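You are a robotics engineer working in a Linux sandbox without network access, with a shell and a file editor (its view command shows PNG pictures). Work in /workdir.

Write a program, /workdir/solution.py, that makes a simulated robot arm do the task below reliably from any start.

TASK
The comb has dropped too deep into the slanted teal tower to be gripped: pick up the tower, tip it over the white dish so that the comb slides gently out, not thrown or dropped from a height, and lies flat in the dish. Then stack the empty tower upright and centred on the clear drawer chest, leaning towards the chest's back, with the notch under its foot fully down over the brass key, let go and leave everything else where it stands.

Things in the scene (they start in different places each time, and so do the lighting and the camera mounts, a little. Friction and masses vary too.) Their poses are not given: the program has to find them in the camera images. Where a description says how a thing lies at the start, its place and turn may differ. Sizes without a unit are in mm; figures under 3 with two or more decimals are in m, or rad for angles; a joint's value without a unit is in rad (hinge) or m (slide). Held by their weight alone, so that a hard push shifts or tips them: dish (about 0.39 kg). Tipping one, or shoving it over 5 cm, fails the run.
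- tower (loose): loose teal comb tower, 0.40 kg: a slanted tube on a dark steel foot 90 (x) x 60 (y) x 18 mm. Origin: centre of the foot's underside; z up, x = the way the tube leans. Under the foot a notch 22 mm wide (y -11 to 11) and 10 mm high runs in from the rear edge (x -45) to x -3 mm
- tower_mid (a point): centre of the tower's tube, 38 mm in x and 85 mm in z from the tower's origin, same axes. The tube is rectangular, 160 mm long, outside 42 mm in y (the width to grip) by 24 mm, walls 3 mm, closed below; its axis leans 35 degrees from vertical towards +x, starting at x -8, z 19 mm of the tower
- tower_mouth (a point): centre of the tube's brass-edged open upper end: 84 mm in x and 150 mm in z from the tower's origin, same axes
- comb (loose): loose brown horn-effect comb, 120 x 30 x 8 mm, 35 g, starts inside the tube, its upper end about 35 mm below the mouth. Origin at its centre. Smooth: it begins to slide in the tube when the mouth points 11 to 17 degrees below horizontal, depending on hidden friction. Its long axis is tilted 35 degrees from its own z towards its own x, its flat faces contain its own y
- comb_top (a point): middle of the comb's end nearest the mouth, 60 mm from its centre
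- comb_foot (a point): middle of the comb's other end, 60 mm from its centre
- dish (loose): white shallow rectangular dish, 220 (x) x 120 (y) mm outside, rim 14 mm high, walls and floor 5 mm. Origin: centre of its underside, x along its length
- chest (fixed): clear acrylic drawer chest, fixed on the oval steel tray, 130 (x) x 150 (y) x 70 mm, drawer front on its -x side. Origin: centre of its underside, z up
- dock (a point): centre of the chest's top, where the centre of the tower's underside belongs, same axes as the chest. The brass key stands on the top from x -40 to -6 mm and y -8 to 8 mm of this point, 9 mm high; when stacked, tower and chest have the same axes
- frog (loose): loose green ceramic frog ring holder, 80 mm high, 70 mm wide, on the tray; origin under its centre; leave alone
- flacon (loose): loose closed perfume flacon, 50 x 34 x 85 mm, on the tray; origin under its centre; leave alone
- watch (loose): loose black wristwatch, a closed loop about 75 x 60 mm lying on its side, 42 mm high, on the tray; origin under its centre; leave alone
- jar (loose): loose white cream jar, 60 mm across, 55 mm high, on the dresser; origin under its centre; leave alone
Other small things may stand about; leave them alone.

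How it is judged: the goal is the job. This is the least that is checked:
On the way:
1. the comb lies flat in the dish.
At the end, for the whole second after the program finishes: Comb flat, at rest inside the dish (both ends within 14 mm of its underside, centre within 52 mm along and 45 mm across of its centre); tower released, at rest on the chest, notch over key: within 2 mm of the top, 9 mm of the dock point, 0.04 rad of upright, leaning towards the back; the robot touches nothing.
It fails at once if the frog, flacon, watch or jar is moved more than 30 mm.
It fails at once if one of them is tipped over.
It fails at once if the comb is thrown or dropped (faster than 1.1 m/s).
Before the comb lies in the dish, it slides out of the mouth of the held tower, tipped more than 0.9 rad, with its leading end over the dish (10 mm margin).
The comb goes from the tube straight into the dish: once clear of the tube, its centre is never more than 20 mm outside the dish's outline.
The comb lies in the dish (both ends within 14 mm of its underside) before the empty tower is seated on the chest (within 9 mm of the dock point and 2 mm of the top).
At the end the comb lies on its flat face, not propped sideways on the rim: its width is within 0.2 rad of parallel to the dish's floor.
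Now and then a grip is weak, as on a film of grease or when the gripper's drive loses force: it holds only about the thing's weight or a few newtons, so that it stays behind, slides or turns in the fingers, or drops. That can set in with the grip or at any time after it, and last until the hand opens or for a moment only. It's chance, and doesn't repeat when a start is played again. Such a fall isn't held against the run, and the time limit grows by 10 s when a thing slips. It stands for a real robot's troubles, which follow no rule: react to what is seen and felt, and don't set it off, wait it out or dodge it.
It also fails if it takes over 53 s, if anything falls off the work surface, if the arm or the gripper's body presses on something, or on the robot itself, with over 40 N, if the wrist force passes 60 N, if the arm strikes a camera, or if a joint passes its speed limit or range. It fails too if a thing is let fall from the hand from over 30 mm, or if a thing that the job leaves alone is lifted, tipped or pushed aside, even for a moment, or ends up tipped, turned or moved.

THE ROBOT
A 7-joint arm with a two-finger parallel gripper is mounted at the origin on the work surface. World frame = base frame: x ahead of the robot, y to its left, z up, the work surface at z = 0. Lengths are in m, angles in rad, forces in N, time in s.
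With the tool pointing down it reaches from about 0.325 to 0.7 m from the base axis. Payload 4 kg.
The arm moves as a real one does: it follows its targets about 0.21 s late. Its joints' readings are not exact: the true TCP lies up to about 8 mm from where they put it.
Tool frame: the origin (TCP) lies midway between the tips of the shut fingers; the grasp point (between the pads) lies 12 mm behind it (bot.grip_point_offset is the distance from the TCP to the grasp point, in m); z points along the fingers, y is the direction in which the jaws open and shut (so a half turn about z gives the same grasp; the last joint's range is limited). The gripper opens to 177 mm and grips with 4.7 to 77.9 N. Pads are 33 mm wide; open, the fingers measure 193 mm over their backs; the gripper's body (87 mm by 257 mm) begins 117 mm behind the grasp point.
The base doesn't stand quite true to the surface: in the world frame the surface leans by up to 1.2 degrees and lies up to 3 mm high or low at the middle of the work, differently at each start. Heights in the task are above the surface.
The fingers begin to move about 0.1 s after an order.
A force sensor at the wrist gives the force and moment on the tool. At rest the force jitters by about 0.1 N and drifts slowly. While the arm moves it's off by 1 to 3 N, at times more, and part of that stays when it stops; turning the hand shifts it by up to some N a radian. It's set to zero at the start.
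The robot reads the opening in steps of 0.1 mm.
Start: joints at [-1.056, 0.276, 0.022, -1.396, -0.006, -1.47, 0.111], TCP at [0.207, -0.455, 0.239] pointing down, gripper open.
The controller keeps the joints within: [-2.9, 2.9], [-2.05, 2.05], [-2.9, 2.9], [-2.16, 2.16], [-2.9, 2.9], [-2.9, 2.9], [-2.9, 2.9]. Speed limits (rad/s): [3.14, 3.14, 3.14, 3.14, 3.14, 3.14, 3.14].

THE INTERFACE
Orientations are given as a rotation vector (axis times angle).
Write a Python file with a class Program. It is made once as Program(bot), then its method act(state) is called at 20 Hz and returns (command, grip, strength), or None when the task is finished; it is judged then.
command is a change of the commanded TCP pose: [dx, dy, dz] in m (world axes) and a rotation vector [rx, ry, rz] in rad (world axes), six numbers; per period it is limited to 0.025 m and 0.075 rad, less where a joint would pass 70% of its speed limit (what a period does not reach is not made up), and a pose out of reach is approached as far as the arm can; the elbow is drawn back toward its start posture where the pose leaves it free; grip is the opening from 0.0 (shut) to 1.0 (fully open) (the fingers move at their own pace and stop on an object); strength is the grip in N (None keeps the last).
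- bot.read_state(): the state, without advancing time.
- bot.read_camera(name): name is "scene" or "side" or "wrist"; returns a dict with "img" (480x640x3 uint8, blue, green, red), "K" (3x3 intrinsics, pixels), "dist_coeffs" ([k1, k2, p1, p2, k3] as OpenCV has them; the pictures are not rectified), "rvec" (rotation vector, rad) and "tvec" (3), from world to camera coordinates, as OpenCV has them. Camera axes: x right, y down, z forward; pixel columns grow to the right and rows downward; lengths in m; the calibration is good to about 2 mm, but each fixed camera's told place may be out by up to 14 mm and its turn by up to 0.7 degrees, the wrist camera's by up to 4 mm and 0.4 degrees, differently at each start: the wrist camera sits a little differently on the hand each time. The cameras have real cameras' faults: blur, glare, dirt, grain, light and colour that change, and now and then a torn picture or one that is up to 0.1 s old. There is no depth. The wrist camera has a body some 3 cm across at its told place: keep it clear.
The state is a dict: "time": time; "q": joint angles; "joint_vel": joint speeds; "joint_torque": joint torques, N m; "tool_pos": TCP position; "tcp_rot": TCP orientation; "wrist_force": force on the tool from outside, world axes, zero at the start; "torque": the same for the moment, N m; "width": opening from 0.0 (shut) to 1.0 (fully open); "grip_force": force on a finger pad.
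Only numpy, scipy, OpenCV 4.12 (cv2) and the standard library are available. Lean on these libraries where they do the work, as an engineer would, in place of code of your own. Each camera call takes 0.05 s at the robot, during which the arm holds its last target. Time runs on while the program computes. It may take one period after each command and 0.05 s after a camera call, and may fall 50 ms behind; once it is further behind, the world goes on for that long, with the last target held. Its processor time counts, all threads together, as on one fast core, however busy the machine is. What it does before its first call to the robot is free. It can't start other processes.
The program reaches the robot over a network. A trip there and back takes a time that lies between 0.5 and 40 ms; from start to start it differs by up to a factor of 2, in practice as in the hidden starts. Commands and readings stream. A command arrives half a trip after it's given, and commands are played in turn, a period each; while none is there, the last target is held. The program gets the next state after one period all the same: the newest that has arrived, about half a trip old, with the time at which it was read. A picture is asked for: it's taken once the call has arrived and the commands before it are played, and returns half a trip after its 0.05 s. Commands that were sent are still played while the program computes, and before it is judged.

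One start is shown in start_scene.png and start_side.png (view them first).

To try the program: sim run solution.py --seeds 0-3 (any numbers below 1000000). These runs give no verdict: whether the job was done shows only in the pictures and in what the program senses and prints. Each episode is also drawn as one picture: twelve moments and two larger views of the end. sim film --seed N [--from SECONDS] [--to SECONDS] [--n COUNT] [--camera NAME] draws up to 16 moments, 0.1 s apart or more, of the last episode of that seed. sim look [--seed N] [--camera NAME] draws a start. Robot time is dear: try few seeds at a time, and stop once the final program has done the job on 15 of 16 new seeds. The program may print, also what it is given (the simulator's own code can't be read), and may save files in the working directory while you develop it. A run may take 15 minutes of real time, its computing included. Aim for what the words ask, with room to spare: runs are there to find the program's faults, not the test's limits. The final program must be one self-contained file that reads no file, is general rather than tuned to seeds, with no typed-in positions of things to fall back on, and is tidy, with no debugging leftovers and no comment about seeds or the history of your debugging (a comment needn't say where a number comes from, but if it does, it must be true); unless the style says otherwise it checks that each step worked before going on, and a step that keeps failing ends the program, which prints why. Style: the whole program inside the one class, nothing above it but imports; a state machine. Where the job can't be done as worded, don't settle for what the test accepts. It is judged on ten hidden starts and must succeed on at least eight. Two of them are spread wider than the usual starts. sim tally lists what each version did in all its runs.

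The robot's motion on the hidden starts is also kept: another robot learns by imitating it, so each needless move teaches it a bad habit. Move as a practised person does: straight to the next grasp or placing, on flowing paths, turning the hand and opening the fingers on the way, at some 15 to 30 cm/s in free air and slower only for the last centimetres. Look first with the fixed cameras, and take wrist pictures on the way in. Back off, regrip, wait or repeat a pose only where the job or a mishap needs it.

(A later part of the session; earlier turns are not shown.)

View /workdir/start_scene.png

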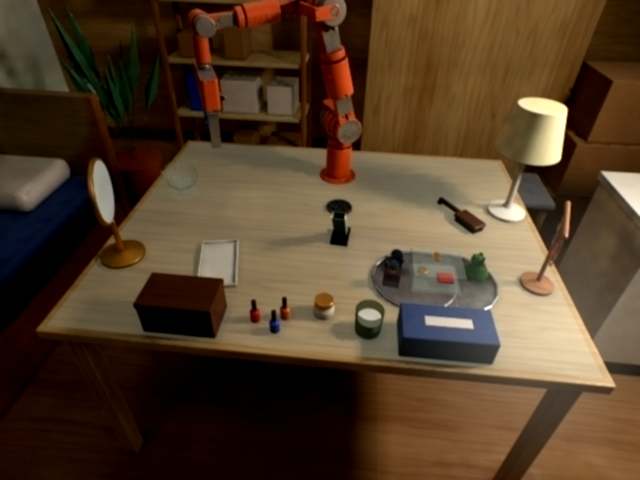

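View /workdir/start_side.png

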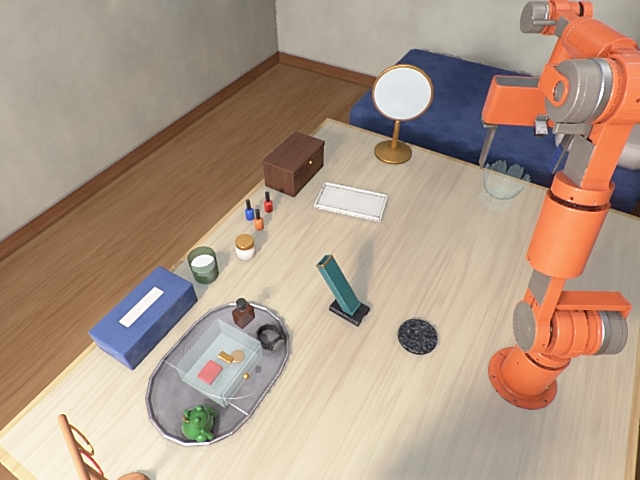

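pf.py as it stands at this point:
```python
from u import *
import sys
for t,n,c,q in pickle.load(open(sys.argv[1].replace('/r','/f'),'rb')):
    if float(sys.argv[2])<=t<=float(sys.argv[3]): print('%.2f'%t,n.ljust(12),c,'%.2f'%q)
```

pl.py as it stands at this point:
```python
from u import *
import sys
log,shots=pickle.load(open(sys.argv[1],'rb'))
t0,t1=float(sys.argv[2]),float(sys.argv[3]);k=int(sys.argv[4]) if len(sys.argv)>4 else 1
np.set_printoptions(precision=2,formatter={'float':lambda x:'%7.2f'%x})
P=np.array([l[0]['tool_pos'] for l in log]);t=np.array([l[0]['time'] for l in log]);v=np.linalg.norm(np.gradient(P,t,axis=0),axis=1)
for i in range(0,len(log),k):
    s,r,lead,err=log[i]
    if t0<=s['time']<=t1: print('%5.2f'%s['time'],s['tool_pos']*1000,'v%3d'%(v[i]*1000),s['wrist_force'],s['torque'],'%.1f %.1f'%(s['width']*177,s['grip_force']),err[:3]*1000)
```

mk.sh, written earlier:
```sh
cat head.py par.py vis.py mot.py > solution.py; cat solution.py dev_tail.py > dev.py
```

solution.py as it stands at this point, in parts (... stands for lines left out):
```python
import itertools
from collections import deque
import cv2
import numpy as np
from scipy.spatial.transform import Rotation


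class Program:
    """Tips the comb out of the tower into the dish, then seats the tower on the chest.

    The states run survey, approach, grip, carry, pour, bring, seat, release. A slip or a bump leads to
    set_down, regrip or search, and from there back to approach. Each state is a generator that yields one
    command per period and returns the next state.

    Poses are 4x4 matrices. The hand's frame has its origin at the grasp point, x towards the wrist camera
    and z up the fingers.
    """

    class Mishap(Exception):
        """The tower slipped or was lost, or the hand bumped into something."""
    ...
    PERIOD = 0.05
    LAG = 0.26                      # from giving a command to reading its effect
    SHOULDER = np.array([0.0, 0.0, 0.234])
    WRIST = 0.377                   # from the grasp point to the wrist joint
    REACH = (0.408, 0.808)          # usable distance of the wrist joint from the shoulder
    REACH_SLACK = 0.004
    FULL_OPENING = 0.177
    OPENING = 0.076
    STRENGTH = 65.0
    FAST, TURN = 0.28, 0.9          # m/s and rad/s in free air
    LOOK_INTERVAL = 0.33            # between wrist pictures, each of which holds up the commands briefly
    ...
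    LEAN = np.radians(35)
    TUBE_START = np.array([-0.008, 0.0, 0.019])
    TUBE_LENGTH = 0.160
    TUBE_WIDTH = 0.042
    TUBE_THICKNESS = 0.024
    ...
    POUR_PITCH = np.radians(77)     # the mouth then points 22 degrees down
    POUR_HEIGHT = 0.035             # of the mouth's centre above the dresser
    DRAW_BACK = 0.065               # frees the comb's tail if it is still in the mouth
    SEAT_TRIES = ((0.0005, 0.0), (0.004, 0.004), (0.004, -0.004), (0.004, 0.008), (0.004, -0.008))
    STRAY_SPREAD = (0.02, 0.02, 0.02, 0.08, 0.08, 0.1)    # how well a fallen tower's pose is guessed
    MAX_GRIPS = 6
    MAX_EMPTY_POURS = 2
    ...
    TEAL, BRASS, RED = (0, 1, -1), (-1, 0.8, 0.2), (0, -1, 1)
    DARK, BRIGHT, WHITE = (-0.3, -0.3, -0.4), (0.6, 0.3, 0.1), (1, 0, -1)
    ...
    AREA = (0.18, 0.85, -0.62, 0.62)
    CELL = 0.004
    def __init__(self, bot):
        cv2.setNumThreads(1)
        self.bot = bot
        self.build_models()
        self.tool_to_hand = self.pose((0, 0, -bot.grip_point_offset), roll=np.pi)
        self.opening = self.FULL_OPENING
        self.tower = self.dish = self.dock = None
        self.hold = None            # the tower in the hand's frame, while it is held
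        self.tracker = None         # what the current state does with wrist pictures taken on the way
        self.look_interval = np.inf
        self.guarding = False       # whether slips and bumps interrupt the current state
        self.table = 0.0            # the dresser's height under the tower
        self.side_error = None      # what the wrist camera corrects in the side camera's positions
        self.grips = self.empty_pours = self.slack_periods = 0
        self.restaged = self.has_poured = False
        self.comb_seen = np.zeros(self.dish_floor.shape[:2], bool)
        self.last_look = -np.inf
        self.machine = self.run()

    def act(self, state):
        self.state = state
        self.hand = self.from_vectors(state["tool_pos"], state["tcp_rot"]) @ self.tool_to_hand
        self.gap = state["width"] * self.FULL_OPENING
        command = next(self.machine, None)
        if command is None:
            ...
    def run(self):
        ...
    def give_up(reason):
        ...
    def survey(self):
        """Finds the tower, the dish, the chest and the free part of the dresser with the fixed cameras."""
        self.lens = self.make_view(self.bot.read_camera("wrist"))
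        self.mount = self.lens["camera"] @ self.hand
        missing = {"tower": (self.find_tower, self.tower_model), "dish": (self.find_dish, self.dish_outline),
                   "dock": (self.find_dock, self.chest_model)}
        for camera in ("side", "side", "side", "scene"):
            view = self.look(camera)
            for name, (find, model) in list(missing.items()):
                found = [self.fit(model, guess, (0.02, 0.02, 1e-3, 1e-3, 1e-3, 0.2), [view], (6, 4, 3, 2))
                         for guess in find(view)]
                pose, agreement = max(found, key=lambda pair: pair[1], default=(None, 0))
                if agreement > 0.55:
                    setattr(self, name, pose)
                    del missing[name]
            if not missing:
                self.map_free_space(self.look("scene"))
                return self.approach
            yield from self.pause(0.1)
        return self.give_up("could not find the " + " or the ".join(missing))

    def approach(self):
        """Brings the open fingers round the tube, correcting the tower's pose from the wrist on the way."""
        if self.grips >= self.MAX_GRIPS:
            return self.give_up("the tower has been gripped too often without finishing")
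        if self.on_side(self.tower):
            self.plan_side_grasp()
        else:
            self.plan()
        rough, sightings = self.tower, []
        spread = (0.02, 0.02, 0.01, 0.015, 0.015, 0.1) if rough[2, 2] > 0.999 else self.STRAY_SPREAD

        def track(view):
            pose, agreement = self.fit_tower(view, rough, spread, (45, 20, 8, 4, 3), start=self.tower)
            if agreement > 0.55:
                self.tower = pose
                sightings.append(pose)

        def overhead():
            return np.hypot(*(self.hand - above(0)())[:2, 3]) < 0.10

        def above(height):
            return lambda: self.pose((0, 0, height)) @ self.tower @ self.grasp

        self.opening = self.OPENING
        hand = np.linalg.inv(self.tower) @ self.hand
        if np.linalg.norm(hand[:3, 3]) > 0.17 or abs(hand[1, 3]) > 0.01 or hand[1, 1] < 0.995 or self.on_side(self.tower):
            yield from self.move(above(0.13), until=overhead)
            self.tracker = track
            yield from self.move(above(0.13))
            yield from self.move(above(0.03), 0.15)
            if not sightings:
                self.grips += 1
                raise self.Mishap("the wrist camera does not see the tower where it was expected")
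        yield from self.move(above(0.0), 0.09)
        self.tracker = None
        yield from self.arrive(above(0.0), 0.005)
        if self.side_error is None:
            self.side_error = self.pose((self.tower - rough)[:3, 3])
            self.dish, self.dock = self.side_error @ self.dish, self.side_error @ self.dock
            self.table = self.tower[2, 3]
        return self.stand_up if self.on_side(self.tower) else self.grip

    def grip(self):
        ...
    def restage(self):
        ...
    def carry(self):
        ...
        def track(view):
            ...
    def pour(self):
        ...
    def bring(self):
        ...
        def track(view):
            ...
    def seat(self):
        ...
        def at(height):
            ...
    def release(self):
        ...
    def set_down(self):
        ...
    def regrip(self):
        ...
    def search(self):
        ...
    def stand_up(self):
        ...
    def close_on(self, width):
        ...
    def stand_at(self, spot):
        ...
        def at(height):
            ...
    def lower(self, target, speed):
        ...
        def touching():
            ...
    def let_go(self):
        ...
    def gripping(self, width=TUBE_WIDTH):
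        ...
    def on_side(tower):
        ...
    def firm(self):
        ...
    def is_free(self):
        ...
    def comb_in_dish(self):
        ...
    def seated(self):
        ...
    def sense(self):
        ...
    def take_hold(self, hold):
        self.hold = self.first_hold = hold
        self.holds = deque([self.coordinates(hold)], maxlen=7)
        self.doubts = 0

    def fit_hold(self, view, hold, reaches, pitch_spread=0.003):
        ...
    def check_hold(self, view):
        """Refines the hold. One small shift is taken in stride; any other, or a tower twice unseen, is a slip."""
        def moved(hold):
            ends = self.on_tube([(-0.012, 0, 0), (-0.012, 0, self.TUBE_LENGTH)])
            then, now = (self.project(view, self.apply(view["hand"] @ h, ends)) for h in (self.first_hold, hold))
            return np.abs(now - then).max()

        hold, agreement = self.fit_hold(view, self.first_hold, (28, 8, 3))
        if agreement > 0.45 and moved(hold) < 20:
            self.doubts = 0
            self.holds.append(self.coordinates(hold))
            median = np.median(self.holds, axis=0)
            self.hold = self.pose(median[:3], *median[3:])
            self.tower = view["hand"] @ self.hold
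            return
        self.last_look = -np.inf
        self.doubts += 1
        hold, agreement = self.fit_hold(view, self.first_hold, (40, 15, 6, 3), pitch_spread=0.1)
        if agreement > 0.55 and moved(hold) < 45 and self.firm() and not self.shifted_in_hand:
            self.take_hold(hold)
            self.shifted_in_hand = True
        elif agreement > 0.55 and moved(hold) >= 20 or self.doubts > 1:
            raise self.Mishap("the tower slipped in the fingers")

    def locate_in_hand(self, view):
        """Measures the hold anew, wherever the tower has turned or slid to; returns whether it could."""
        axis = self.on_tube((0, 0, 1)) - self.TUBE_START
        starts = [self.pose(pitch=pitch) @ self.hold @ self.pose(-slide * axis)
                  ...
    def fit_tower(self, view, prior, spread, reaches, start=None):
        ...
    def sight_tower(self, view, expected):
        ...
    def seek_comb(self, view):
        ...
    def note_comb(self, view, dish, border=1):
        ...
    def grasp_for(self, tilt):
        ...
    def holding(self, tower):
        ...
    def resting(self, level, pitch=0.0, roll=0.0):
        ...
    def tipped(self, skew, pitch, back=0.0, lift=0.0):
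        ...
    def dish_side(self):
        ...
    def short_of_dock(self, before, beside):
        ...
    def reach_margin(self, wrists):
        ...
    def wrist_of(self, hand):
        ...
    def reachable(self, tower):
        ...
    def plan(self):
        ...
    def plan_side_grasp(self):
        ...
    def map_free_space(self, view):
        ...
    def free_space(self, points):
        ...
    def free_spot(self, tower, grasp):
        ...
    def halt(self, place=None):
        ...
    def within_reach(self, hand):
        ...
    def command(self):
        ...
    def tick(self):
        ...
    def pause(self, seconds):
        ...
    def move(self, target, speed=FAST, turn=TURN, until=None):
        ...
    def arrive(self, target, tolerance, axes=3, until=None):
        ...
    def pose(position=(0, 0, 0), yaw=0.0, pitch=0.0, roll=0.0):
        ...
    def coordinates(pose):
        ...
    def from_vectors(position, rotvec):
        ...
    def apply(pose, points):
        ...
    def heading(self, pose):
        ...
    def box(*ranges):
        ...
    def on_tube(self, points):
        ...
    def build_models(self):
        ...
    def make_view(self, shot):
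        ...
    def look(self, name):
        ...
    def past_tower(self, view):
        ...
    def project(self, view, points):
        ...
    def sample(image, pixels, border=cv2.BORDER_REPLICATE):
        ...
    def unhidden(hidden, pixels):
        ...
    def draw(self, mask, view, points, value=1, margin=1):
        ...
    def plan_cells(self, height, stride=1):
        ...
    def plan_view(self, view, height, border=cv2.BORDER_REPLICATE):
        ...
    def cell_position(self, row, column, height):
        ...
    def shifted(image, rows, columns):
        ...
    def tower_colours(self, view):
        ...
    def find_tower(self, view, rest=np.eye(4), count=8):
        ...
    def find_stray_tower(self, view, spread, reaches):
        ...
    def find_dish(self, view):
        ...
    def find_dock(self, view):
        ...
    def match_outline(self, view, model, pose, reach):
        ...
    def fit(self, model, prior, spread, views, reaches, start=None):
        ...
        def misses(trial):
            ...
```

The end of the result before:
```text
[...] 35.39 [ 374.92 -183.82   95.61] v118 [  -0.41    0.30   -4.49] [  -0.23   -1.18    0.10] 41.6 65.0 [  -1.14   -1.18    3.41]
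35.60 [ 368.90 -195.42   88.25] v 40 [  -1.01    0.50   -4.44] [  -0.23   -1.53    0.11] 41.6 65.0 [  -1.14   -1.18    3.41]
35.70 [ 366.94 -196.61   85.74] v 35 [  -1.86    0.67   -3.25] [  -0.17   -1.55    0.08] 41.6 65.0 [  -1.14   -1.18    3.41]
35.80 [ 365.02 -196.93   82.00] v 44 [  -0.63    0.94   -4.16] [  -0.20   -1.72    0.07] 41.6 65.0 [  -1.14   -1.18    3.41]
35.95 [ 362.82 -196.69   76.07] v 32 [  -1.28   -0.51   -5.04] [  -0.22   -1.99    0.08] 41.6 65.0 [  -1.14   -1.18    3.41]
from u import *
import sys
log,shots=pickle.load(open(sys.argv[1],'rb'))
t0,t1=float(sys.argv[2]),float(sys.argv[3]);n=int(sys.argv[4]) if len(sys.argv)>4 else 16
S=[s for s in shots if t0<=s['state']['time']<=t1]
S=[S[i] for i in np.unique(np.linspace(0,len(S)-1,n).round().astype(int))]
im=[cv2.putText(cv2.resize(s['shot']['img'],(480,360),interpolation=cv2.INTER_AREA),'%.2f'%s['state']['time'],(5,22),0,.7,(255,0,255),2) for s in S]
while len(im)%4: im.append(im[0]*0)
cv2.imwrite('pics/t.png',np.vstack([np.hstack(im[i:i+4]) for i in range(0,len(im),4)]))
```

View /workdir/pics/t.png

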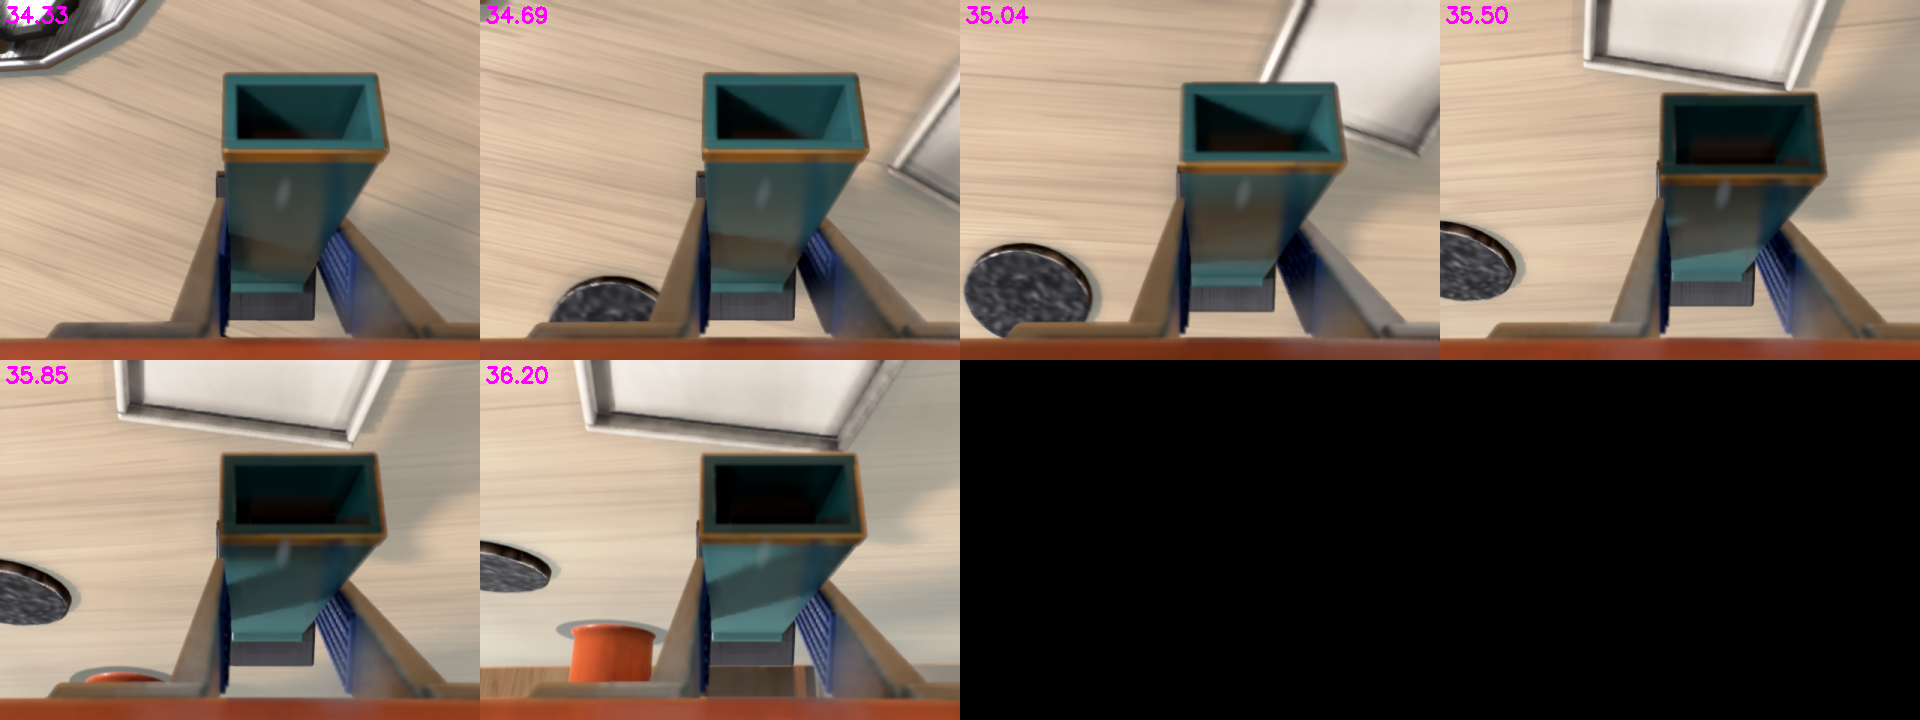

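```bash
cd /workdir && cat off.py; cat > t9.py <<'E'
from off import *
log,shots=pickle.load(open('data/r1799221050_32239.pkl','rb'))
S=[s for s in shots if 34.3<=s['state']['time']<=37.8 and s['name']=='wrist']
h0=S[1]['hold']
for s in S:
    v=view(s)
    out=[]
    for reaches,ps in (((40,15,6,3),0.1),((40,20,10,6,4,3,3),0.1),((40,20,10,6,4,3,3),0.03)):
        h,a=p.fit_hold(v,h0,reaches,ps); out.append('%s %.2f'%(p.coordinates(h)[[0,2,4]].round(4),a))
    print('%.2f'%s['state']['time'],*out)
E
python3 t9.py
```

```text
from u import *
import importlib,solution,time
cv2.setNumThreads(1)
class B:
    grip_point_offset=.0115
    def read_camera(s,n): return s.shot
bot=B();p=solution.Program(bot)
def view(s):
    bot.shot=s['shot'];p.state=s['state'];p.gap=s['state']['width']*.177;p.mount=s['mount'];p.hold=s['hold'];return p.look(s['name'])
def show(v,model,T,col=(255,0,255),im=None):
    if im is None:
        im=v['img'].copy()
        if v['hidden'] is not None: im[v['hidden']>0]*=.6
        im=im.astype('u1')
    for c,_ in model:
        h=cv2.convexHull((p.project(v,p.apply(T,c))*16).astype('i4'));cv2.polylines(im,[h],True,col,1,cv2.LINE_AA,4)
    return im
def sheet(im,n=3,f='t'):
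    while len(im)%n: im.append(im[0]*0)
    cv2.imwrite(f'pics/{f}.png',np.vstack([np.hstack(im[i:i+n]) for i in range(0,len(im),n)]))
34.33 [-0.0237 -0.0604  0.0388] 0.89 [-0.0237 -0.0604  0.0387] 0.89 [-0.0237 -0.0604  0.0387] 0.89
34.69 [-0.0238 -0.0605  0.0391] 0.91 [-0.0238 -0.0605  0.0391] 0.91 [-0.0238 -0.0605  0.039 ] 0.91
35.04 [-0.02   -0.0636 -0.005 ] 0.68 [-0.02   -0.0636 -0.005 ] 0.68 [-0.02   -0.0636 -0.0049] 0.68
35.39 [-0.0178 -0.0659 -0.042 ] 0.67 [-0.0178 -0.0659 -0.0421] 0.64 [-0.0211 -0.0642 -0.0196] 0.70
35.50 [-0.0178 -0.066  -0.0418] 0.67 [-0.0178 -0.066  -0.0418] 0.67 [-0.0211 -0.0643 -0.0193] 0.72
35.85 [-0.0177 -0.066  -0.0423] 0.67 [-0.0177 -0.066  -0.0424] 0.65 [-0.0212 -0.0642 -0.019 ] 0.63
36.20 [-0.0213 -0.0645 -0.0182] 0.66 [-0.0212 -0.0645 -0.0183] 0.63 [-0.0213 -0.0645 -0.018 ] 0.63
36.56 [-0.0324 -0.0536  0.0609] 0.80 [-0.0324 -0.0537  0.0609] 0.79 [-0.0324 -0.0536  0.0608] 0.79
36.91 [-0.0323 -0.0533  0.0604] 0.80 [-0.0323 -0.0533  0.0605] 0.81 [-0.0323 -0.0533  0.0604] 0.81
37.27 [-0.0323 -0.0535  0.0607] 0.78 [-0.0323 -0.0534  0.0606] 0.78 [-0.0323 -0.0534  0.0606] 0.79
37.62 [-0.0341 -0.0566  0.0671] 0.76 [-0.0341 -0.0566  0.0672] 0.77 [-0.0341 -0.0566  0.0671] 0.77
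37.72 [-0.034  -0.0566  0.0669] 0.76 [-0.034  -0.0565  0.0667] 0.77 [-0.034  -0.0565  0.0667] 0.76
```

```bash
cd /workdir && cat > t9.py <<'E'
from off import *
log,shots=pickle.load(open('data/r1799221050_32239.pkl','rb'))
S=[s for s in shots if 34.3<=s['state']['time']<=37.8 and s['name']=='wrist']
h0=S[1]['hold'];ims=[]
H=[h0,p.pose((-0.0178,h0[1,3],-0.066),0,-0.042),p.pose((-0.0324,h0[1,3],-0.0536),0,0.0609)]
for s in (S[4],S[7]):
    v=view(s)
    for h in H:
        h,a=p.fit_hold(v,h,(6,3),0.1);print(p.coordinates(h),a)
        ims.append(show(v,p.tower_model,v['hand']@h)[60:480,200:600])
ims=[cv2.resize(i,None,fx=1.5,fy=1.5) for i in ims]
sheet(ims)
E
python3 t9.py
```

View /workdir/pics/t.png

```text
[-0.0251 -0.0002 -0.0627 -0.0061  0.0384 -0.0007] 0.25892857142857145
[-0.0178 -0.0009 -0.066   0.001  -0.0419 -0.0015] 0.6637168141592921
[-0.0326 -0.0002 -0.0533  0.0013  0.0615 -0.0001] 0.7772277227722773
[-0.0214 -0.0008 -0.0646 -0.0031 -0.0035 -0.0023] 0.2
[-0.0161 -0.0011 -0.0669  0.0014 -0.0532 -0.0023] 0.6355555555555555
[-0.0324  0.0004 -0.0536  0.0005  0.0609  0.0018] 0.7951219512195122
```

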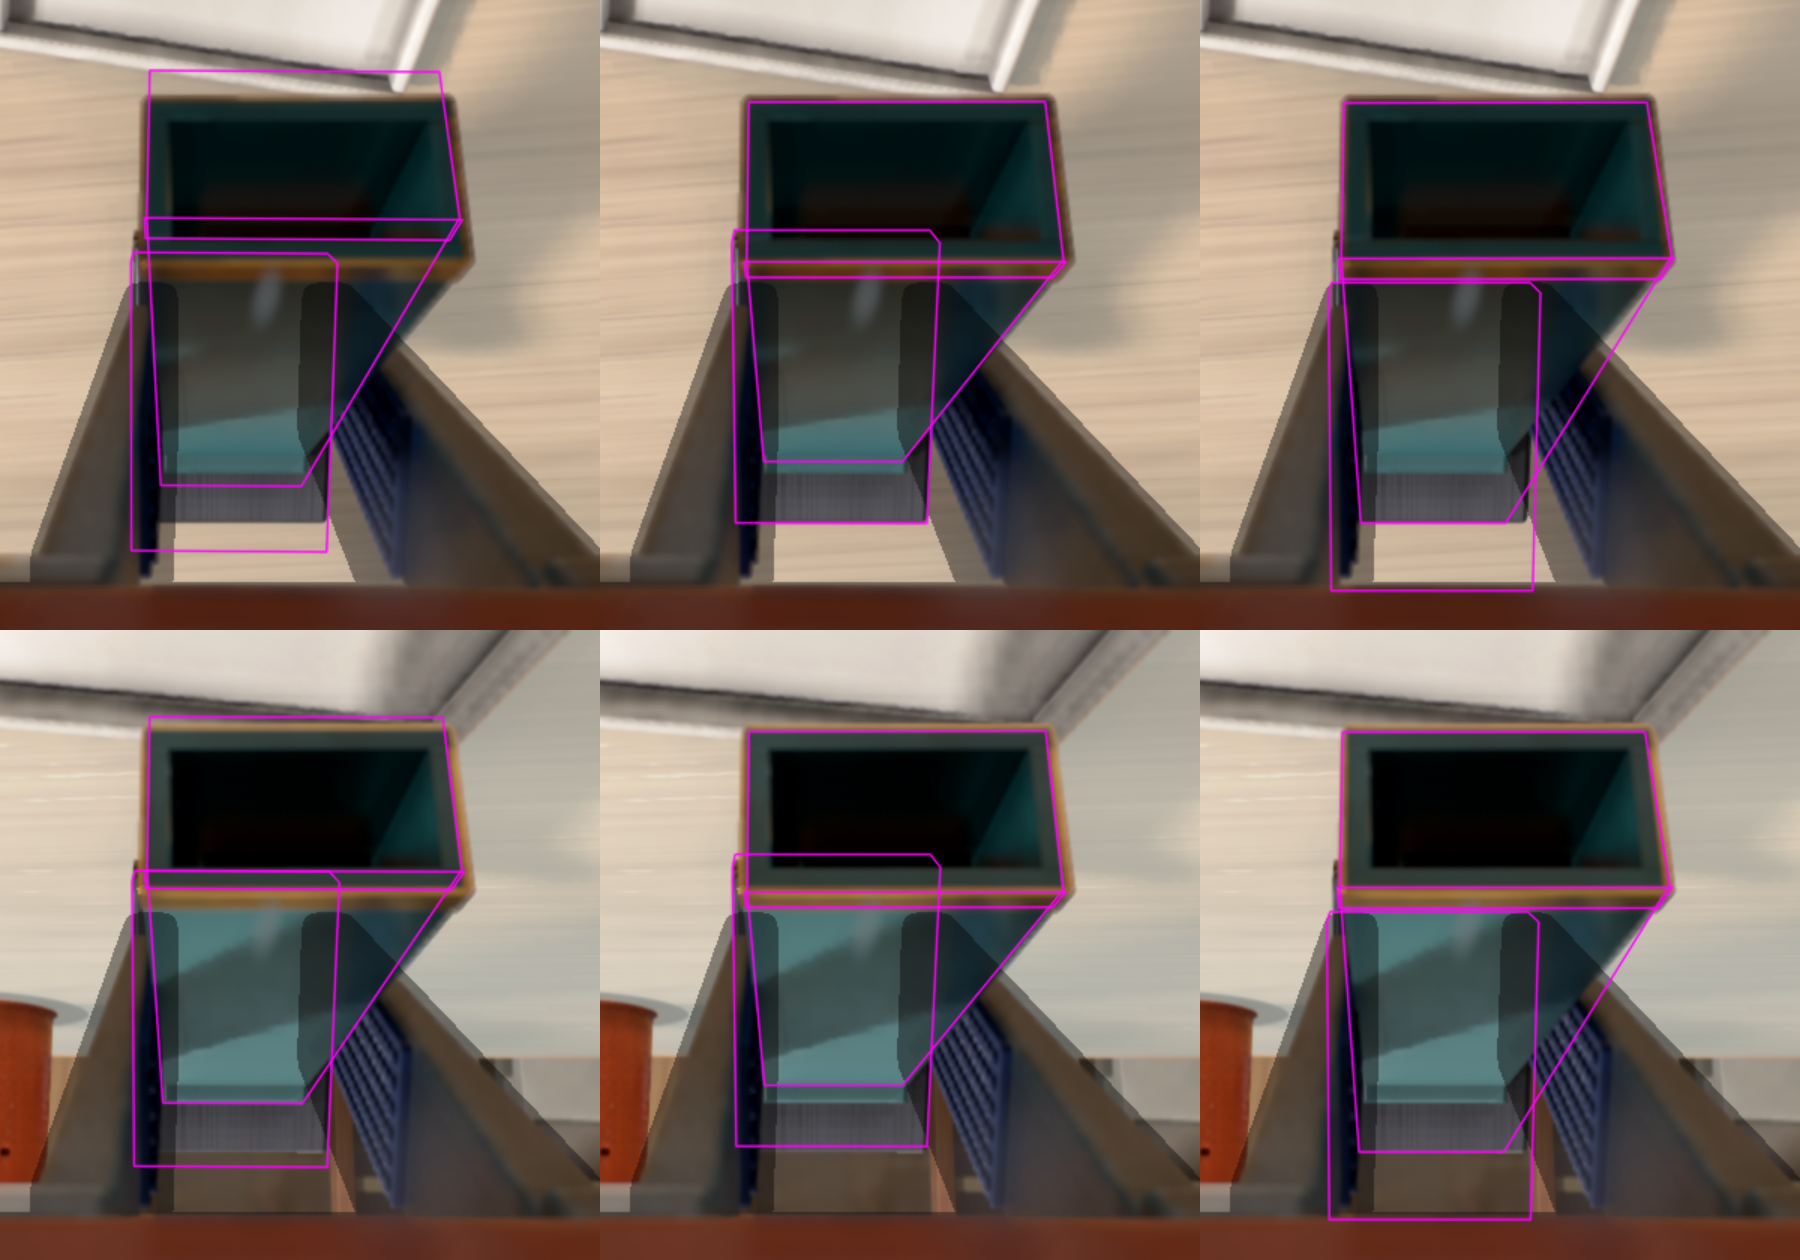

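```bash
cd /workdir && cat > e9.py <<'E'
exec(open('ed.py').read())
R('''        self.last_look = -np.inf
        self.doubts += 1
        hold, agreement = self.fit_hold(view, self.first_hold, (40, 15, 6, 3), pitch_spread=0.1)
        if agreement > 0.55 and moved(hold) < 45 and self.firm() and not self.shifted_in_hand:
            self.take_hold(hold)
            self.shifted_in_hand = True
        elif agreement > 0.55 and moved(hold) >= 20 or self.doubts > 1:
            raise self.Mishap("the tower slipped in the fingers")
''','''        hold, agreement = self.fit_hold(view, self.first_hold, (40, 15, 6, 3), pitch_spread=0.1)
        if agreement > 0.55 and moved(hold) < 45 and self.firm() and not self.shifted_in_hand:
            self.take_hold(hold)
            self.shifted_in_hand = True
        elif agreement > 0.35 and moved(hold) < 20:     # in place, but partly covered by the comb or by glare
            self.in_doubt = False
        elif agreement > 0.55 or self.in_doubt:
            raise self.Mishap("the tower slipped in the fingers")
        else:
            self.in_doubt, self.last_look = True, -np.inf
''')
R('''            self.doubts = 0
''','''            self.in_doubt = False
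''')
R('''        self.doubts = 0
''','''        self.in_doubt = False
''')
R('''        self.lens = self.make_view(self.bot.read_camera("wrist"))
        self.mount = self.lens["camera"] @ self.hand
''','''        self.mount = self.make_view(self.bot.read_camera("wrist"))["camera"] @ self.hand
''')
R('''        if np.linalg.norm(hand[:3, 3]) > 0.17 or abs(hand[1, 3]) > 0.01 or hand[1, 1] < 0.995 or self.on_side(self.tower):
''','''        astride = np.linalg.norm(hand[:3, 3]) < 0.17 and abs(hand[1, 3]) < 0.01 and hand[1, 1] > 0.995
        if not astride or self.on_side(self.tower):
''')
R('''    The states run survey, approach, grip, carry, pour, bring, seat, release. A slip or a bump leads to
    set_down, regrip or search, and from there back to approach. Each state is a generator that yields one
    command per period and returns the next state.
''','''    The states run survey, approach, grip, carry, pour, bring, seat, release. A dish that is out of reach
    with the first grip adds restage. A slip or a bump leads to set_down, regrip or search (and stand_up for
    a tower on its side), and from there back to approach. Each state is a generator that yields one command
    per period and returns the next state.
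''')
W()
E
python3 e9.py; grep -n "lens\|doubts" solution.py; awk 'length>120{print FILENAME": "FNR": "length}' solution.py; python3 -m pyflakes solution.py 2>&1 | head; sh mk.sh; sim run dev.py --seeds 100-103 | tee o.txt
```

```text
801:        """Pixels of world points; the lenses' tangential distortion is too small to matter."""
seed 100: ran (18.71 s, 0.14 s of it while the program computed)
  peaks (forces smoothed over 0.04 s; joint_speed as a share of its limit): {'wrist_N': 9.28, 'joint_speed': 0.3}
  printed:
      0.0 s  survey
      0.0 s  approach
       plan tilt 8 skew 0.00 [0.44 0.01 0.13] [ 0.55 -0.2   0.3 ] [ 0.55  0.39 -0.14]
      4.0 s  grip
      4.6 s  carry
      6.7 s  pour
     10.0 s  bring
     13.9 s  seat
       touch [ 0.0009  0.0002 -0.0014  0.003  -0.0013  0.0007]
     16.0 s  release
    Done: the comb lies in the dish and the tower stands on the chest.
    saved data/r1799221314_7298.pkl
       comb cells 146 x -0.02 0.048 y -0.012 0.02
       final [ 0.0008  0.0003 -0.0018  0.0083  0.0039 -0.0034] fits {'tower_model': (14, 0.25), 'hold': (33, 0.57), 'rim_model': (4, 0.63), 'chest_model': (8, 0.91)}
seed 101: ran (23.62 s, 0.19 s of it while the program computed)
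  peaks (forces smoothed over 0.04 s; joint_speed as a share of its limit): {'wrist_N': 8.08, 'joint_speed': 0.45}
  printed:
      0.0 s  survey
      0.0 s  approach
       plan tilt 16 skew 0.00 [0.49 0.01 0.05] [0.66 0.16 0.14] [ 0.61 -0.3   0.01]
      4.2 s  grip
    Mishap: the grip gave way
      4.9 s  set_down
      5.1 s  regrip
      5.5 s  approach
       plan tilt 14 skew 0.00 [0.48 0.02 0.06] [0.65 0.17 0.14] [ 0.6  -0.29  0.01]
      6.0 s  grip
      6.6 s  restage
       touch [-0.0372  0.3026 -0.0712  0.0472 -0.0008 -0.0005]
      9.0 s  regrip
      9.3 s  approach
       plan tilt 32 skew -0.32 [0.57 0.01 0.06] [0.65 0.17 0.14] [ 0.6  -0.29  0.01]
     10.2 s  grip
     10.9 s  carry
     12.7 s  pour
     16.1 s  bring
     19.1 s  seat
       touch [ 0.0014 -0.0003  0.004  -0.0091 -0.0024  0.004 ]
     21.0 s  release
    Done: the comb lies in the dish and the tower stands on the chest.
    saved data/r1799221360_7297.pkl
       comb cells 166 x -0.02 0.056 y -0.04 0.008
       final [ 0.0033 -0.0008  0.0014 -0.0065  0.0099  0.0021] fits {'tower_model': (18, 0.29), 'hold': (34, 0.86), 'rim_model': (5, 0.47), 'chest_model': (6, 0.89)}
seed 102: ran (19.44 s, 0.12 s of it while the program computed)
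  peaks (forces smoothed over 0.04 s; joint_speed as a share of its limit): {'wrist_N': 11.35, 'joint_speed': 0.37}
  printed:
      0.0 s  survey
      0.0 s  approach
       plan tilt 30 skew 0.00 [ 0.57  0.04 -0.68] [0.58 0.25 0.29] [ 0.5  -0.34 -0.21]
      4.7 s  grip
      5.4 s  carry
      7.9 s  pour
     11.4 s  bring
     14.9 s  seat
       touch [ 0.0017 -0.0011  0.0023 -0.0017 -0.0039 -0.0011]
     16.8 s  release
    Done: the comb lies in the dish and the tower stands on the chest.
    saved data/r1799221319_7300.pkl
       comb cells 154 x -0.02 0.048 y -0.012 0.02
       final [ 0.0061 -0.0016 -0.0015 -0.0014 -0.0087  0.0046] fits {'tower_model': (14, 0.2), 'hold': (33, 0.76), 'rim_model': (5, 0.35), 'chest_model': (8, 0.8)}
seed 103: ran (30.4 s, 0.27 s of it while the program computed)
  peaks (forces smoothed over 0.04 s; joint_speed as a share of its limit): {'wrist_N': 24.52, 'joint_speed': 0.47}
  printed:
      0.0 s  survey
      0.0 s  approach
       plan tilt 30 skew 0.16 [ 0.58 -0.05 -0.64] [0.5  0.39 0.12] [ 0.51 -0.35  0.14]
      4.6 s  grip
      5.3 s  carry
      8.3 s  pour
     11.6 s  bring
     15.8 s  seat
       touch [ 0.0004 -0.0011  0.0104 -0.008  -0.0012  0.0016]
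       touch [ 0.0041  0.0029  0.0105 -0.0004 -0.0017 -0.0013]
       touch [ 0.005  -0.002   0.0102 -0.0014 -0.002   0.0027]
       touch [ 0.0045  0.0045  0.0105 -0.0002 -0.0028 -0.0061]
       touch [ 0.0065 -0.0022  0.0105  0.0025  0.0005  0.0088]
    Giving up: the notch does not go down over the key
    saved data/r1799221414_7299.pkl
       comb cells 193 x -0.036 0.048 y -0.024 0.02
       final [ 0.0066 -0.0022  0.0103  0.0016  0.0002  0.009 ] fits {'tower_model': (12, 0.23), 'hold': (63, 0.7), 'rim_model': (4, 0.54), 'chest_model': (7, 0.86)}
seed 100 drawn, picture: /workdir/pics/film_50_100.png
seed 101 drawn, picture: /workdir/pics/film_50_101.png
seed 102 drawn, picture: /workdir/pics/film_50_102.png
seed 103 drawn, picture: /workdir/pics/film_50_103.png
4 run
```

View /workdir/pics/film_50_103.png

```bash
cd /workdir && python3 pf.py data/r1799221414_7299.pkl 0 18 | cut -c1-200; python3 pl.py data/r1799221414_7299.pkl 15.5 30 4 | cut -c1-200
```

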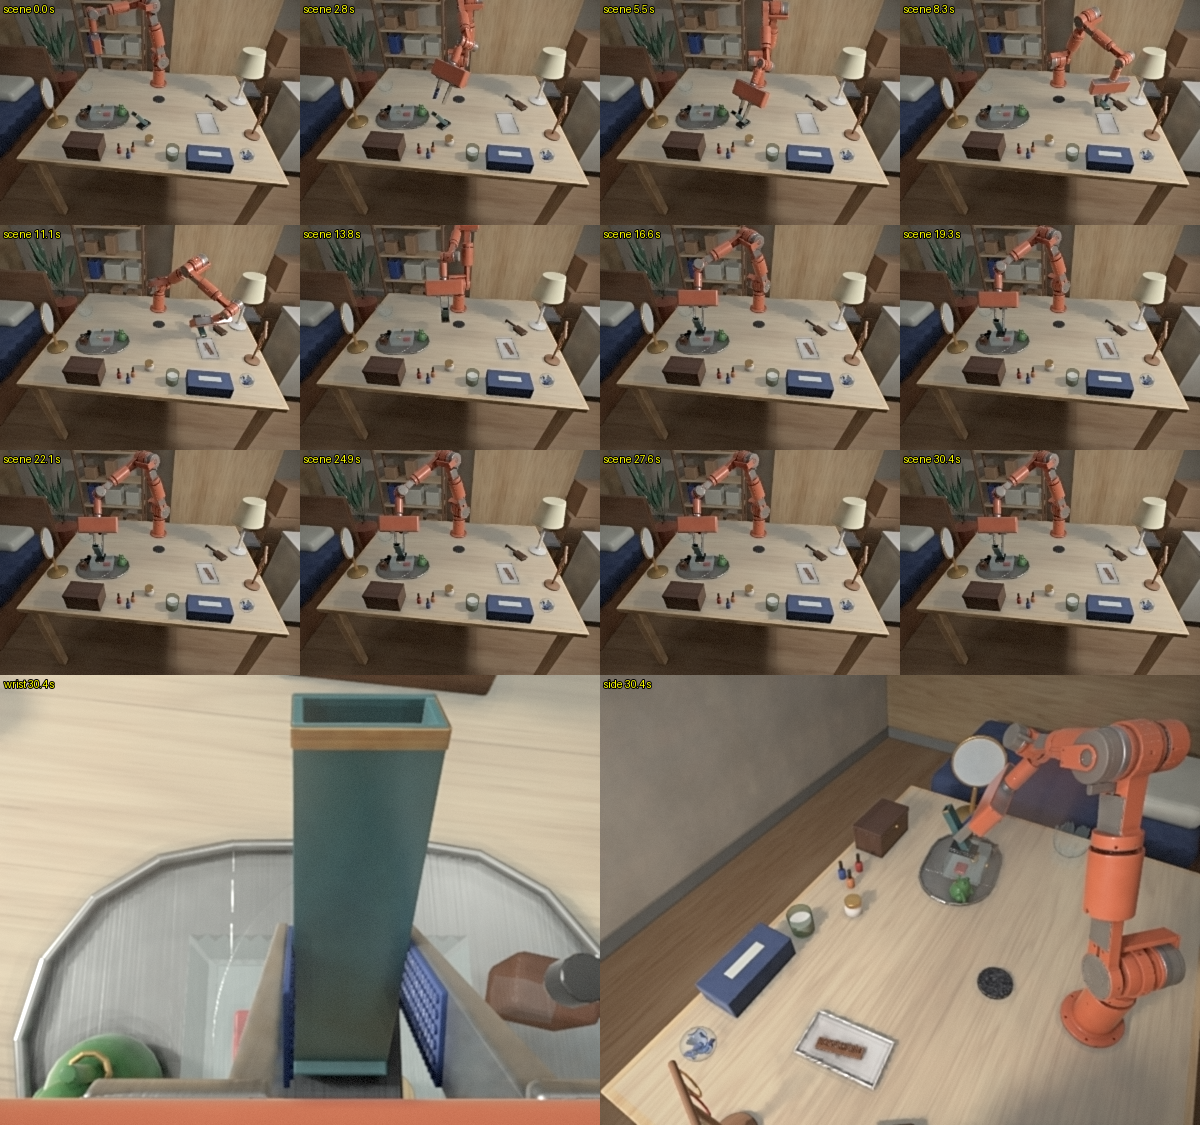

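```text
0.00 tower_model  [ 0.576  -0.0454 -0.0001 -0.6395 -0.     -0.    ] 0.91
0.00 tower_model  [ 0.576  -0.0456 -0.0001 -0.6316 -0.      0.    ] 0.89
0.00 tower_model  [ 0.5715 -0.0613 -0.     -0.0861 -0.      0.    ] 0.38
0.00 tower_model  [ 0.5761 -0.0451 -0.     -0.6526  0.     -0.    ] 0.90
0.00 tower_model  [ 0.6101 -0.0739 -0.      2.4521 -0.     -0.    ] 0.23
0.00 tower_model  [ 0.6525 -0.1439  0.      1.9604 -0.     -0.    ] 0.41
0.00 tower_model  [ 0.4544 -0.4313  0.0001  1.2954 -0.      0.    ] 0.32
0.00 tower_model  [ 0.4344 -0.39   -0.      0.9159  0.     -0.    ] 0.32
0.00 dish_outline [ 0.503   0.3936 -0.0003  0.1162  0.      0.    ] 0.96
0.00 chest_model  [ 0.5061 -0.3481  0.075   0.1363 -0.      0.    ] 1.00
2.48 tower_model  [ 0.5788 -0.0545 -0.0044 -0.6244  0.0077 -0.0075] 0.80
2.83 tower_model  [ 0.5799 -0.0531 -0.0078 -0.6137  0.0129  0.0055] 0.98
3.18 tower_model  [ 0.5804 -0.0527 -0.0069 -0.6267  0.009   0.0064] 1.00
3.53 tower_model  [ 0.5806 -0.053  -0.0067 -0.6276  0.0091  0.0061] 0.99
4.99 hold         [ 0.024   0.0021  0.0662  0.0067 -0.5232  0.0016] 0.95
5.34 hold         [ 0.024   0.002   0.0661  0.0088 -0.5215  0.0005] 0.93
5.69 hold         [ 0.024   0.0019  0.066   0.0082 -0.5216  0.0011] 0.93
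6.05 hold         [ 0.024   0.0019  0.0662  0.0029 -0.5219  0.0036] 0.91
6.40 hold         [ 0.024   0.0019  0.0663  0.0031 -0.5222  0.0036] 0.91
6.76 hold         [ 0.0239  0.0019  0.0664  0.0025 -0.5225  0.0035] 0.90
7.11 hold         [ 0.024   0.0019  0.0663  0.0036 -0.5219  0.0034] 0.88
7.11 rim_model    [ 0.5057  0.3861 -0.0085  0.1286 -0.002  -0.001 ] 0.78
7.46 hold         [ 0.0241  0.0019  0.0661  0.0039 -0.5211  0.0031] 0.89
7.46 rim_model    [ 0.5054  0.3857 -0.0078  0.1307 -0.0026 -0.0025] 0.64
7.82 hold         [ 0.0239  0.002   0.0666  0.0046 -0.5188  0.0025] 0.94
7.82 rim_model    [ 0.5051  0.3857 -0.0081  0.1321 -0.0024 -0.0013] 0.60
8.17 hold         [ 0.0284  0.0018  0.0637  0.0078 -0.5221 -0.0001] 0.78
8.17 rim_model    [ 0.5057  0.3846 -0.0047  0.1325 -0.0038 -0.0036] 0.54
8.53 hold         [ 0.0286  0.0019  0.0633  0.0076 -0.522   0.0004] 0.79
8.88 hold         [ 0.0286  0.0019  0.0632  0.0075 -0.5219  0.0005] 0.78
9.22 hold         [ 0.0284  0.0019  0.0634  0.0078 -0.5218  0.0001] 0.80
9.58 hold         [ 0.0285  0.002   0.0633  0.0074 -0.5219  0.0006] 0.79
9.93 hold         [ 0.0285  0.002   0.0633  0.0073 -0.5218  0.0006] 0.78
10.29 hold         [ 0.0285  0.002   0.0633  0.0072 -0.5219  0.0007] 0.78
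10.64 hold         [ 0.0284  0.002   0.0635  0.0068 -0.5226  0.0008] 0.78
10.99 hold         [ 0.0287  0.002   0.0632  0.0072 -0.5218  0.0007] 0.78
11.35 hold         [ 0.0287  0.0019  0.0632  0.0071 -0.5218  0.0006] 0.78
11.70 hold         [ 0.0284  0.0019  0.0637  0.0073 -0.5219  0.0005] 0.78
12.05 hold         [ 0.0283  0.002   0.0641  0.0054 -0.5222  0.0014] 0.72
12.41 hold         [ 0.0295  0.002   0.0623  0.0049 -0.5224  0.002 ] 0.74
12.76 hold         [ 0.0297  0.002   0.062   0.0043 -0.5223  0.002 ] 0.74
13.12 hold         [ 0.0291  0.0019  0.0629  0.0048 -0.5224  0.0017] 0.73
13.47 hold         [ 0.0292  0.002   0.0628  0.0039 -0.5225  0.0021] 0.73
13.77 dish_outline [ 0.5046  0.3706 -0.0048  0.1276 -0.0039 -0.0036] 0.58
13.88 hold         [ 0.0293  0.0019  0.0628  0.005  -0.5226  0.0013] 0.72
14.18 hold         [ 0.0302  0.002   0.0613  0.0039 -0.5227  0.0021] 0.72
14.38 hold         [ 0.0304  0.0021  0.0611  0.0031 -0.5228  0.0025] 0.72
14.38 chest_model  [ 0.5143 -0.3632  0.0675  0.1252 -0.0002 -0.001 ] 0.99
14.58 hold         [ 0.03    0.002   0.0616  0.0038 -0.5227  0.0022] 0.73
14.58 chest_model  [ 0.5159 -0.3636  0.0644  0.1281  0.0001  0.0017] 0.92
14.78 hold         [ 0.0295  0.0017  0.0624  0.0063 -0.5226  0.0009] 0.72
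14.78 chest_model  [ 0.5162 -0.364   0.0629  0.1245 -0.004   0.0062] 0.86
14.99 hold         [ 0.0304  0.0019  0.0612  0.0033 -0.5228  0.0026] 0.70
14.99 chest_model  [ 0.516  -0.3635  0.0636  0.1238 -0.0046  0.0042] 0.87
15.19 hold         [ 0.0296  0.0018  0.0623  0.005  -0.5225  0.0016] 0.70
15.19 chest_model  [ 0.5157 -0.363   0.0644  0.1244 -0.0056  0.0035] 0.89
15.39 hold         [ 0.0297  0.0018  0.0621  0.0054 -0.5225  0.0014] 0.72
15.39 chest_model  [ 0.5155 -0.3628  0.0648  0.1252 -0.0061  0.0037] 0.90
15.60 hold         [ 0.0298  0.0018  0.062   0.0056 -0.5226  0.0013] 0.72
15.95 hold         [ 0.0293  0.0018  0.0628  0.006  -0.5224  0.0008] 0.73
16.31 hold         [ 0.0295  0.0017  0.0624  0.0045 -0.5224  0.0019] 0.74
17.21 hold         [ 0.0286  0.0017  0.0631  0.0064 -0.5223  0.0004] 0.71
17.56 hold         [ 0.0296  0.0017  0.0624  0.0051 -0.5224  0.0017] 0.75
17.92 hold         [ 0.0296  0.0017  0.0624  0.0052 -0.5225  0.0017] 0.74
15.70 [ 506.20 -307.68  163.74] v133 [  -0.48    0.86   -3.70] [  -0.17    0.90   -0.03] 41.6 65.0 [  -2.46   -1.04    2.75]
15.90 [ 523.66 -327.38  161.25] v142 [  -1.26    2.46   -4.46] [  -0.07    1.02    0.03] 41.6 65.0 [  -2.46   -1.04    2.75]
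16.16 [ 543.12 -348.92  155.65] v 69 [  -1.26    0.83   -3.79] [  -0.13    0.96   -0.02] 41.6 65.0 [  -2.46   -1.04    2.75]
16.41 [ 550.14 -356.81  145.80] v 41 [  -0.68    1.68   -3.68] [  -0.08    1.00    0.01] 41.6 65.0 [  -2.46   -1.04    2.75]
16.61 [ 551.02 -358.14  139.39] v 37 [  -1.12    1.92   -4.07] [  -0.05    1.02    0.03] 41.6 65.0 [  -2.46   -1.04    2.98]
16.81 [ 550.30 -357.86  132.44] v 32 [  -0.94    1.28   -4.31] [  -0.05    1.03    0.02] 41.6 65.0 [  -2.46   -1.04    2.98]
17.01 [ 550.01 -357.71  127.88] v  7 [  -1.66    1.82   -2.79] [  -0.01    0.97    0.03] 41.6 65.0 [  -2.46   -1.04    2.81]
17.21 [ 550.84 -358.34  127.72] v  3 [  -2.79    3.04    7.29] [   0.61    0.87    0.17] 41.6 65.0 [  -2.46   -1.13    2.91]
17.46 [ 550.75 -358.52  128.15] v  2 [  -0.59    2.59   -0.70] [   0.24    0.71    0.08] 41.6 65.0 [  -2.46   -1.22    3.60]
17.72 [ 550.21 -358.42  130.97] v 21 [  -0.80    1.95   -4.08] [  -0.05    1.02    0.05] 41.6 65.0 [  -2.46   -1.22    3.60]
17.92 [ 551.68 -355.82  135.00] v 24 [  -1.25    2.38   -3.96] [  -0.05    1.01    0.04] 41.6 65.0 [  -2.46   -1.22    3.57]
18.17 [ 552.81 -353.06  134.97] v  8 [  -1.05    1.62   -3.80] [  -0.06    1.01    0.03] 41.6 65.0 [  -2.46   -1.22    3.57]
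18.37 [ 552.97 -353.18  133.39] v  7 [  -0.70    1.61   -4.00] [  -0.06    1.00    0.02] 41.6 65.0 [  -2.46   -1.26    3.57]
18.57 [ 553.06 -353.27  131.17] v 15 [  -0.78    1.18   -3.53] [  -0.06    1.01    0.03] 41.6 65.0 [  -2.46   -1.28    3.57]
18.77 [ 553.25 -353.29  128.10] v  8 [  -1.75    2.25    0.29] [   0.19    1.01    0.09] 41.6 65.0 [  -2.46   -1.28    3.57]
19.02 [ 553.94 -353.91  128.25] v  1 [  -1.88    3.02    2.10] [   0.44    0.81    0.12] 41.6 65.0 [  -2.46   -1.40    4.41]
19.23 [ 553.48 -354.22  128.36] v  9 [  -0.93    2.20   -2.32] [   0.04    0.86    0.05] 41.6 65.0 [  -2.46   -1.40    4.41]
19.48 [ 551.53 -354.10  130.59] v 34 [  -1.72    1.92   -3.87] [  -0.01    1.06    0.06] 41.6 65.0 [  -2.59   -1.40    3.74]
19.73 [ 553.40 -358.39  135.83] v  4 [  -1.16    3.74   -4.50] [   0.44    1.16    0.17] 41.6 65.0 [  -2.62   -1.40    3.53]
19.93 [ 553.84 -358.36  135.79] v  3 [  -1.81    5.31   -3.43] [   0.95    1.27    0.31] 41.6 65.0 [  -2.62   -1.08    3.55]
20.18 [ 555.52 -358.39  135.84] v  3 [  -2.94    7.52   -3.42] [   1.63    1.58    0.50] 41.6 65.0 [  -2.50   -0.62    4.13]
20.43 [ 556.38 -358.28  135.23] v  4 [  -2.38    8.41   -2.86] [   1.93    1.42    0.58] 41.6 65.0 [  -2.07   -0.11    4.59]
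20.63 [ 556.66 -358.23  134.34] v  5 [  -1.65    9.00   -2.48] [   2.01    1.16    0.58] 41.6 65.0 [  -1.52    0.42    4.79]
20.89 [ 556.46 -358.28  133.06] v  5 [  -1.36    9.25   -2.48] [   2.08    1.00    0.58] 41.6 65.0 [  -0.97    0.96    4.78]
21.14 [ 556.07 -358.36  132.23] v  0 [  -0.76    9.56   -2.65] [   2.16    0.87    0.60] 41.6 65.0 [  -0.56    1.45    4.54]
21.34 [ 555.90 -358.35  132.27] v  2 [  -0.10    9.67   -3.71] [   2.19    0.81    0.59] 41.6 65.0 [  -0.18    1.94    4.27]
21.54 [ 555.56 -358.39  132.20] v  2 [  -0.54   10.25   -3.15] [   2.37    0.82    0.63] 41.6 65.0 [   0.08    2.40    4.00]
21.74 [ 554.89 -358.49  130.69] v 10 [  -1.65   10.53   -2.42] [   2.55    1.06    0.69] 41.6 65.0 [   0.15    2.77    3.82]
21.94 [ 554.68 -358.55  128.60] v  9 [  -2.41   11.42   -1.61] [   2.72    1.18    0.78] 41.6 65.0 [   0.15    3.01    3.82]
22.19 [ 555.08 -358.48  127.85] v  1 [  -6.23   13.34    9.15] [   3.48    1.59    0.98] 41.6 65.0 [   0.15    3.23    4.37]
22.39 [ 554.90 -358.50  128.08] v  1 [  -4.66   12.27    1.85] [   3.07    1.61    0.91] 41.6 65.0 [   0.15    3.31    4.77]
22.65 [ 554.21 -358.45  129.74] v 21 [  -1.64   10.06   -5.56] [   2.32    1.32    0.68] 41.6 65.0 [   0.15    3.31    4.35]
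22.90 [ 552.00 -358.28  136.17] v 19 [  -1.19    5.01   -4.01] [   0.89    1.05    0.27] 41.6 65.0 [   0.15    2.90    4.03]
23.10 [ 549.14 -359.96  137.08] v 11 [  -0.72    1.67   -1.97] [  -0.02    0.81    0.02] 41.6 65.0 [  -0.20    0.32    4.03]
23.35 [ 548.74 -353.59  134.02] v 43 [  -1.78    2.17   -4.56] [   0.05    1.20    0.08] 41.6 65.0 [  -0.94   -1.47    4.05]
23.61 [ 549.54 -352.34  134.08] v  3 [  -0.83    0.42   -4.40] [  -0.45    1.00   -0.08] 41.6 65.0 [  -1.28   -1.98    4.05]
23.81 [ 550.22 -352.29  134.29] v 15 [  -1.78   -1.23   -4.19] [  -0.95    1.13   -0.22] 41.6 65.0 [  -1.94   -2.88    4.05]
24.06 [ 551.08 -352.08  134.56] v  0 [  -2.08   -4.83   -4.35] [  -1.92    1.24   -0.50] 41.6 65.0 [  -2.22   -3.75    4.12]
24.32 [ 551.29 -352.05  134.65] v  0 [  -2.15   -5.73   -4.26] [  -2.24    1.23   -0.58] 41.6 65.0 [  -2.52   -4.62    4.22]
24.52 [ 551.32 -352.02  134.64] v  0 [  -2.21   -6.46   -4.18] [  -2.43    1.26   -0.63] 41.6 65.0 [  -2.80   -5.51    4.33]
24.77 [ 551.41 -351.99  134.63] v  1 [  -2.32   -7.30   -4.29] [  -2.70    1.28   -0.71] 41.6 65.0 [  -3.07   -6.38    4.44]
24.97 [ 551.64 -351.92  134.68] v  2 [  -2.30   -8.23   -3.92] [  -2.91    1.29   -0.78] 41.6 65.0 [  -3.24   -7.17    4.58]
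25.17 [ 552.52 -351.80  133.77] v 13 [  -0.98   -8.09   -1.83] [  -2.92    0.82   -0.77] 41.6 65.0 [  -3.25   -7.82    5.03]
25.37 [ 553.22 -351.61  130.34] v 19 [   0.36   -8.73   -1.38] [  -2.99    0.48   -0.84] 41.6 65.0 [  -3.25   -8.31    5.57]
25.57 [ 553.80 -351.71  128.04] v  3 [  -3.14   -6.93   10.74] [  -2.20    0.71   -0.62] 41.6 65.0 [  -3.25   -8.78    6.29]
25.82 [ 553.76 -351.83  128.14] v  1 [  -3.02   -6.55    7.49] [  -2.10    0.89   -0.56] 41.6 65.0 [  -3.25   -9.09    7.28]
26.07 [ 553.27 -351.92  128.83] v  8 [   1.49   -9.61   -6.37] [  -3.41    0.46   -0.93] 41.6 65.0 [  -3.25   -9.09    7.06]
26.27 [ 552.84 -352.41  132.98] v 22 [  -0.28   -5.20   -4.49] [  -2.15    0.91   -0.55] 41.6 65.0 [  -3.25   -9.09    6.40]
26.52 [ 553.83 -352.85  134.22] v  6 [  -0.92   -0.79   -3.32] [  -0.75    0.93   -0.17] 41.6 65.0 [  -3.25   -7.12    5.87]
26.78 [ 556.96 -352.52  131.96] v 21 [  -0.32    2.82   -3.90] [  -0.02    0.90    0.09] 41.6 65.0 [  -3.21   -4.27    5.47]
26.98 [ 557.68 -356.39  131.76] v 38 [  -0.81    2.06   -3.73] [  -0.09    1.01    0.04] 41.6 65.0 [  -2.58   -1.81    5.35]
27.23 [ 556.40 -358.85  131.61] v  0 [  -0.96    8.00   -3.12] [   1.68    0.98    0.49] 41.6 65.0 [  -2.49   -0.60    5.09]
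27.48 [ 556.37 -358.97  131.60] v  0 [  -0.71   10.65   -2.44] [   2.43    0.87    0.70] 41.6 65.0 [  -2.31    0.70    4.79]
27.68 [ 556.31 -359.03  131.51] v  0 [  -0.71   12.33   -2.56] [   2.94    0.81    0.83] 41.6 65.0 [  -2.12    2.01    4.44]
27.94 [ 556.31 -359.01  131.41] v  0 [  -0.98   13.99   -2.24] [   3.43    0.90    0.96] 41.6 65.0 [  -1.92    3.37    4.05]
28.19 [ 556.31 -358.98  131.33] v  0 [  -1.55   15.63   -1.47] [   3.89    0.93    1.07] 41.6 65.0 [  -1.72    4.69    3.64]
28.39 [ 556.35 -358.97  131.29] v  0 [  -1.79   16.98   -0.75] [   4.32    1.03    1.18] 41.6 65.1 [  -1.51    6.01    3.21]
28.59 [ 556.42 -358.94  130.96] v  5 [  -3.12   19.32   -0.12] [   5.02    1.38    1.38] 41.6 65.1 [  -1.31    7.26    3.00]
28.79 [ 556.48 -358.78  128.77] v 15 [  -2.81   21.23    0.54] [   5.51    1.24    1.48] 41.6 65.1 [  -1.17    8.48    3.00]
29.05 [ 556.87 -358.61  127.85] v  0 [  -6.75   22.77    9.32] [   5.84    1.71    1.62] 41.6 65.1 [  -0.97    9.77    3.39]
```

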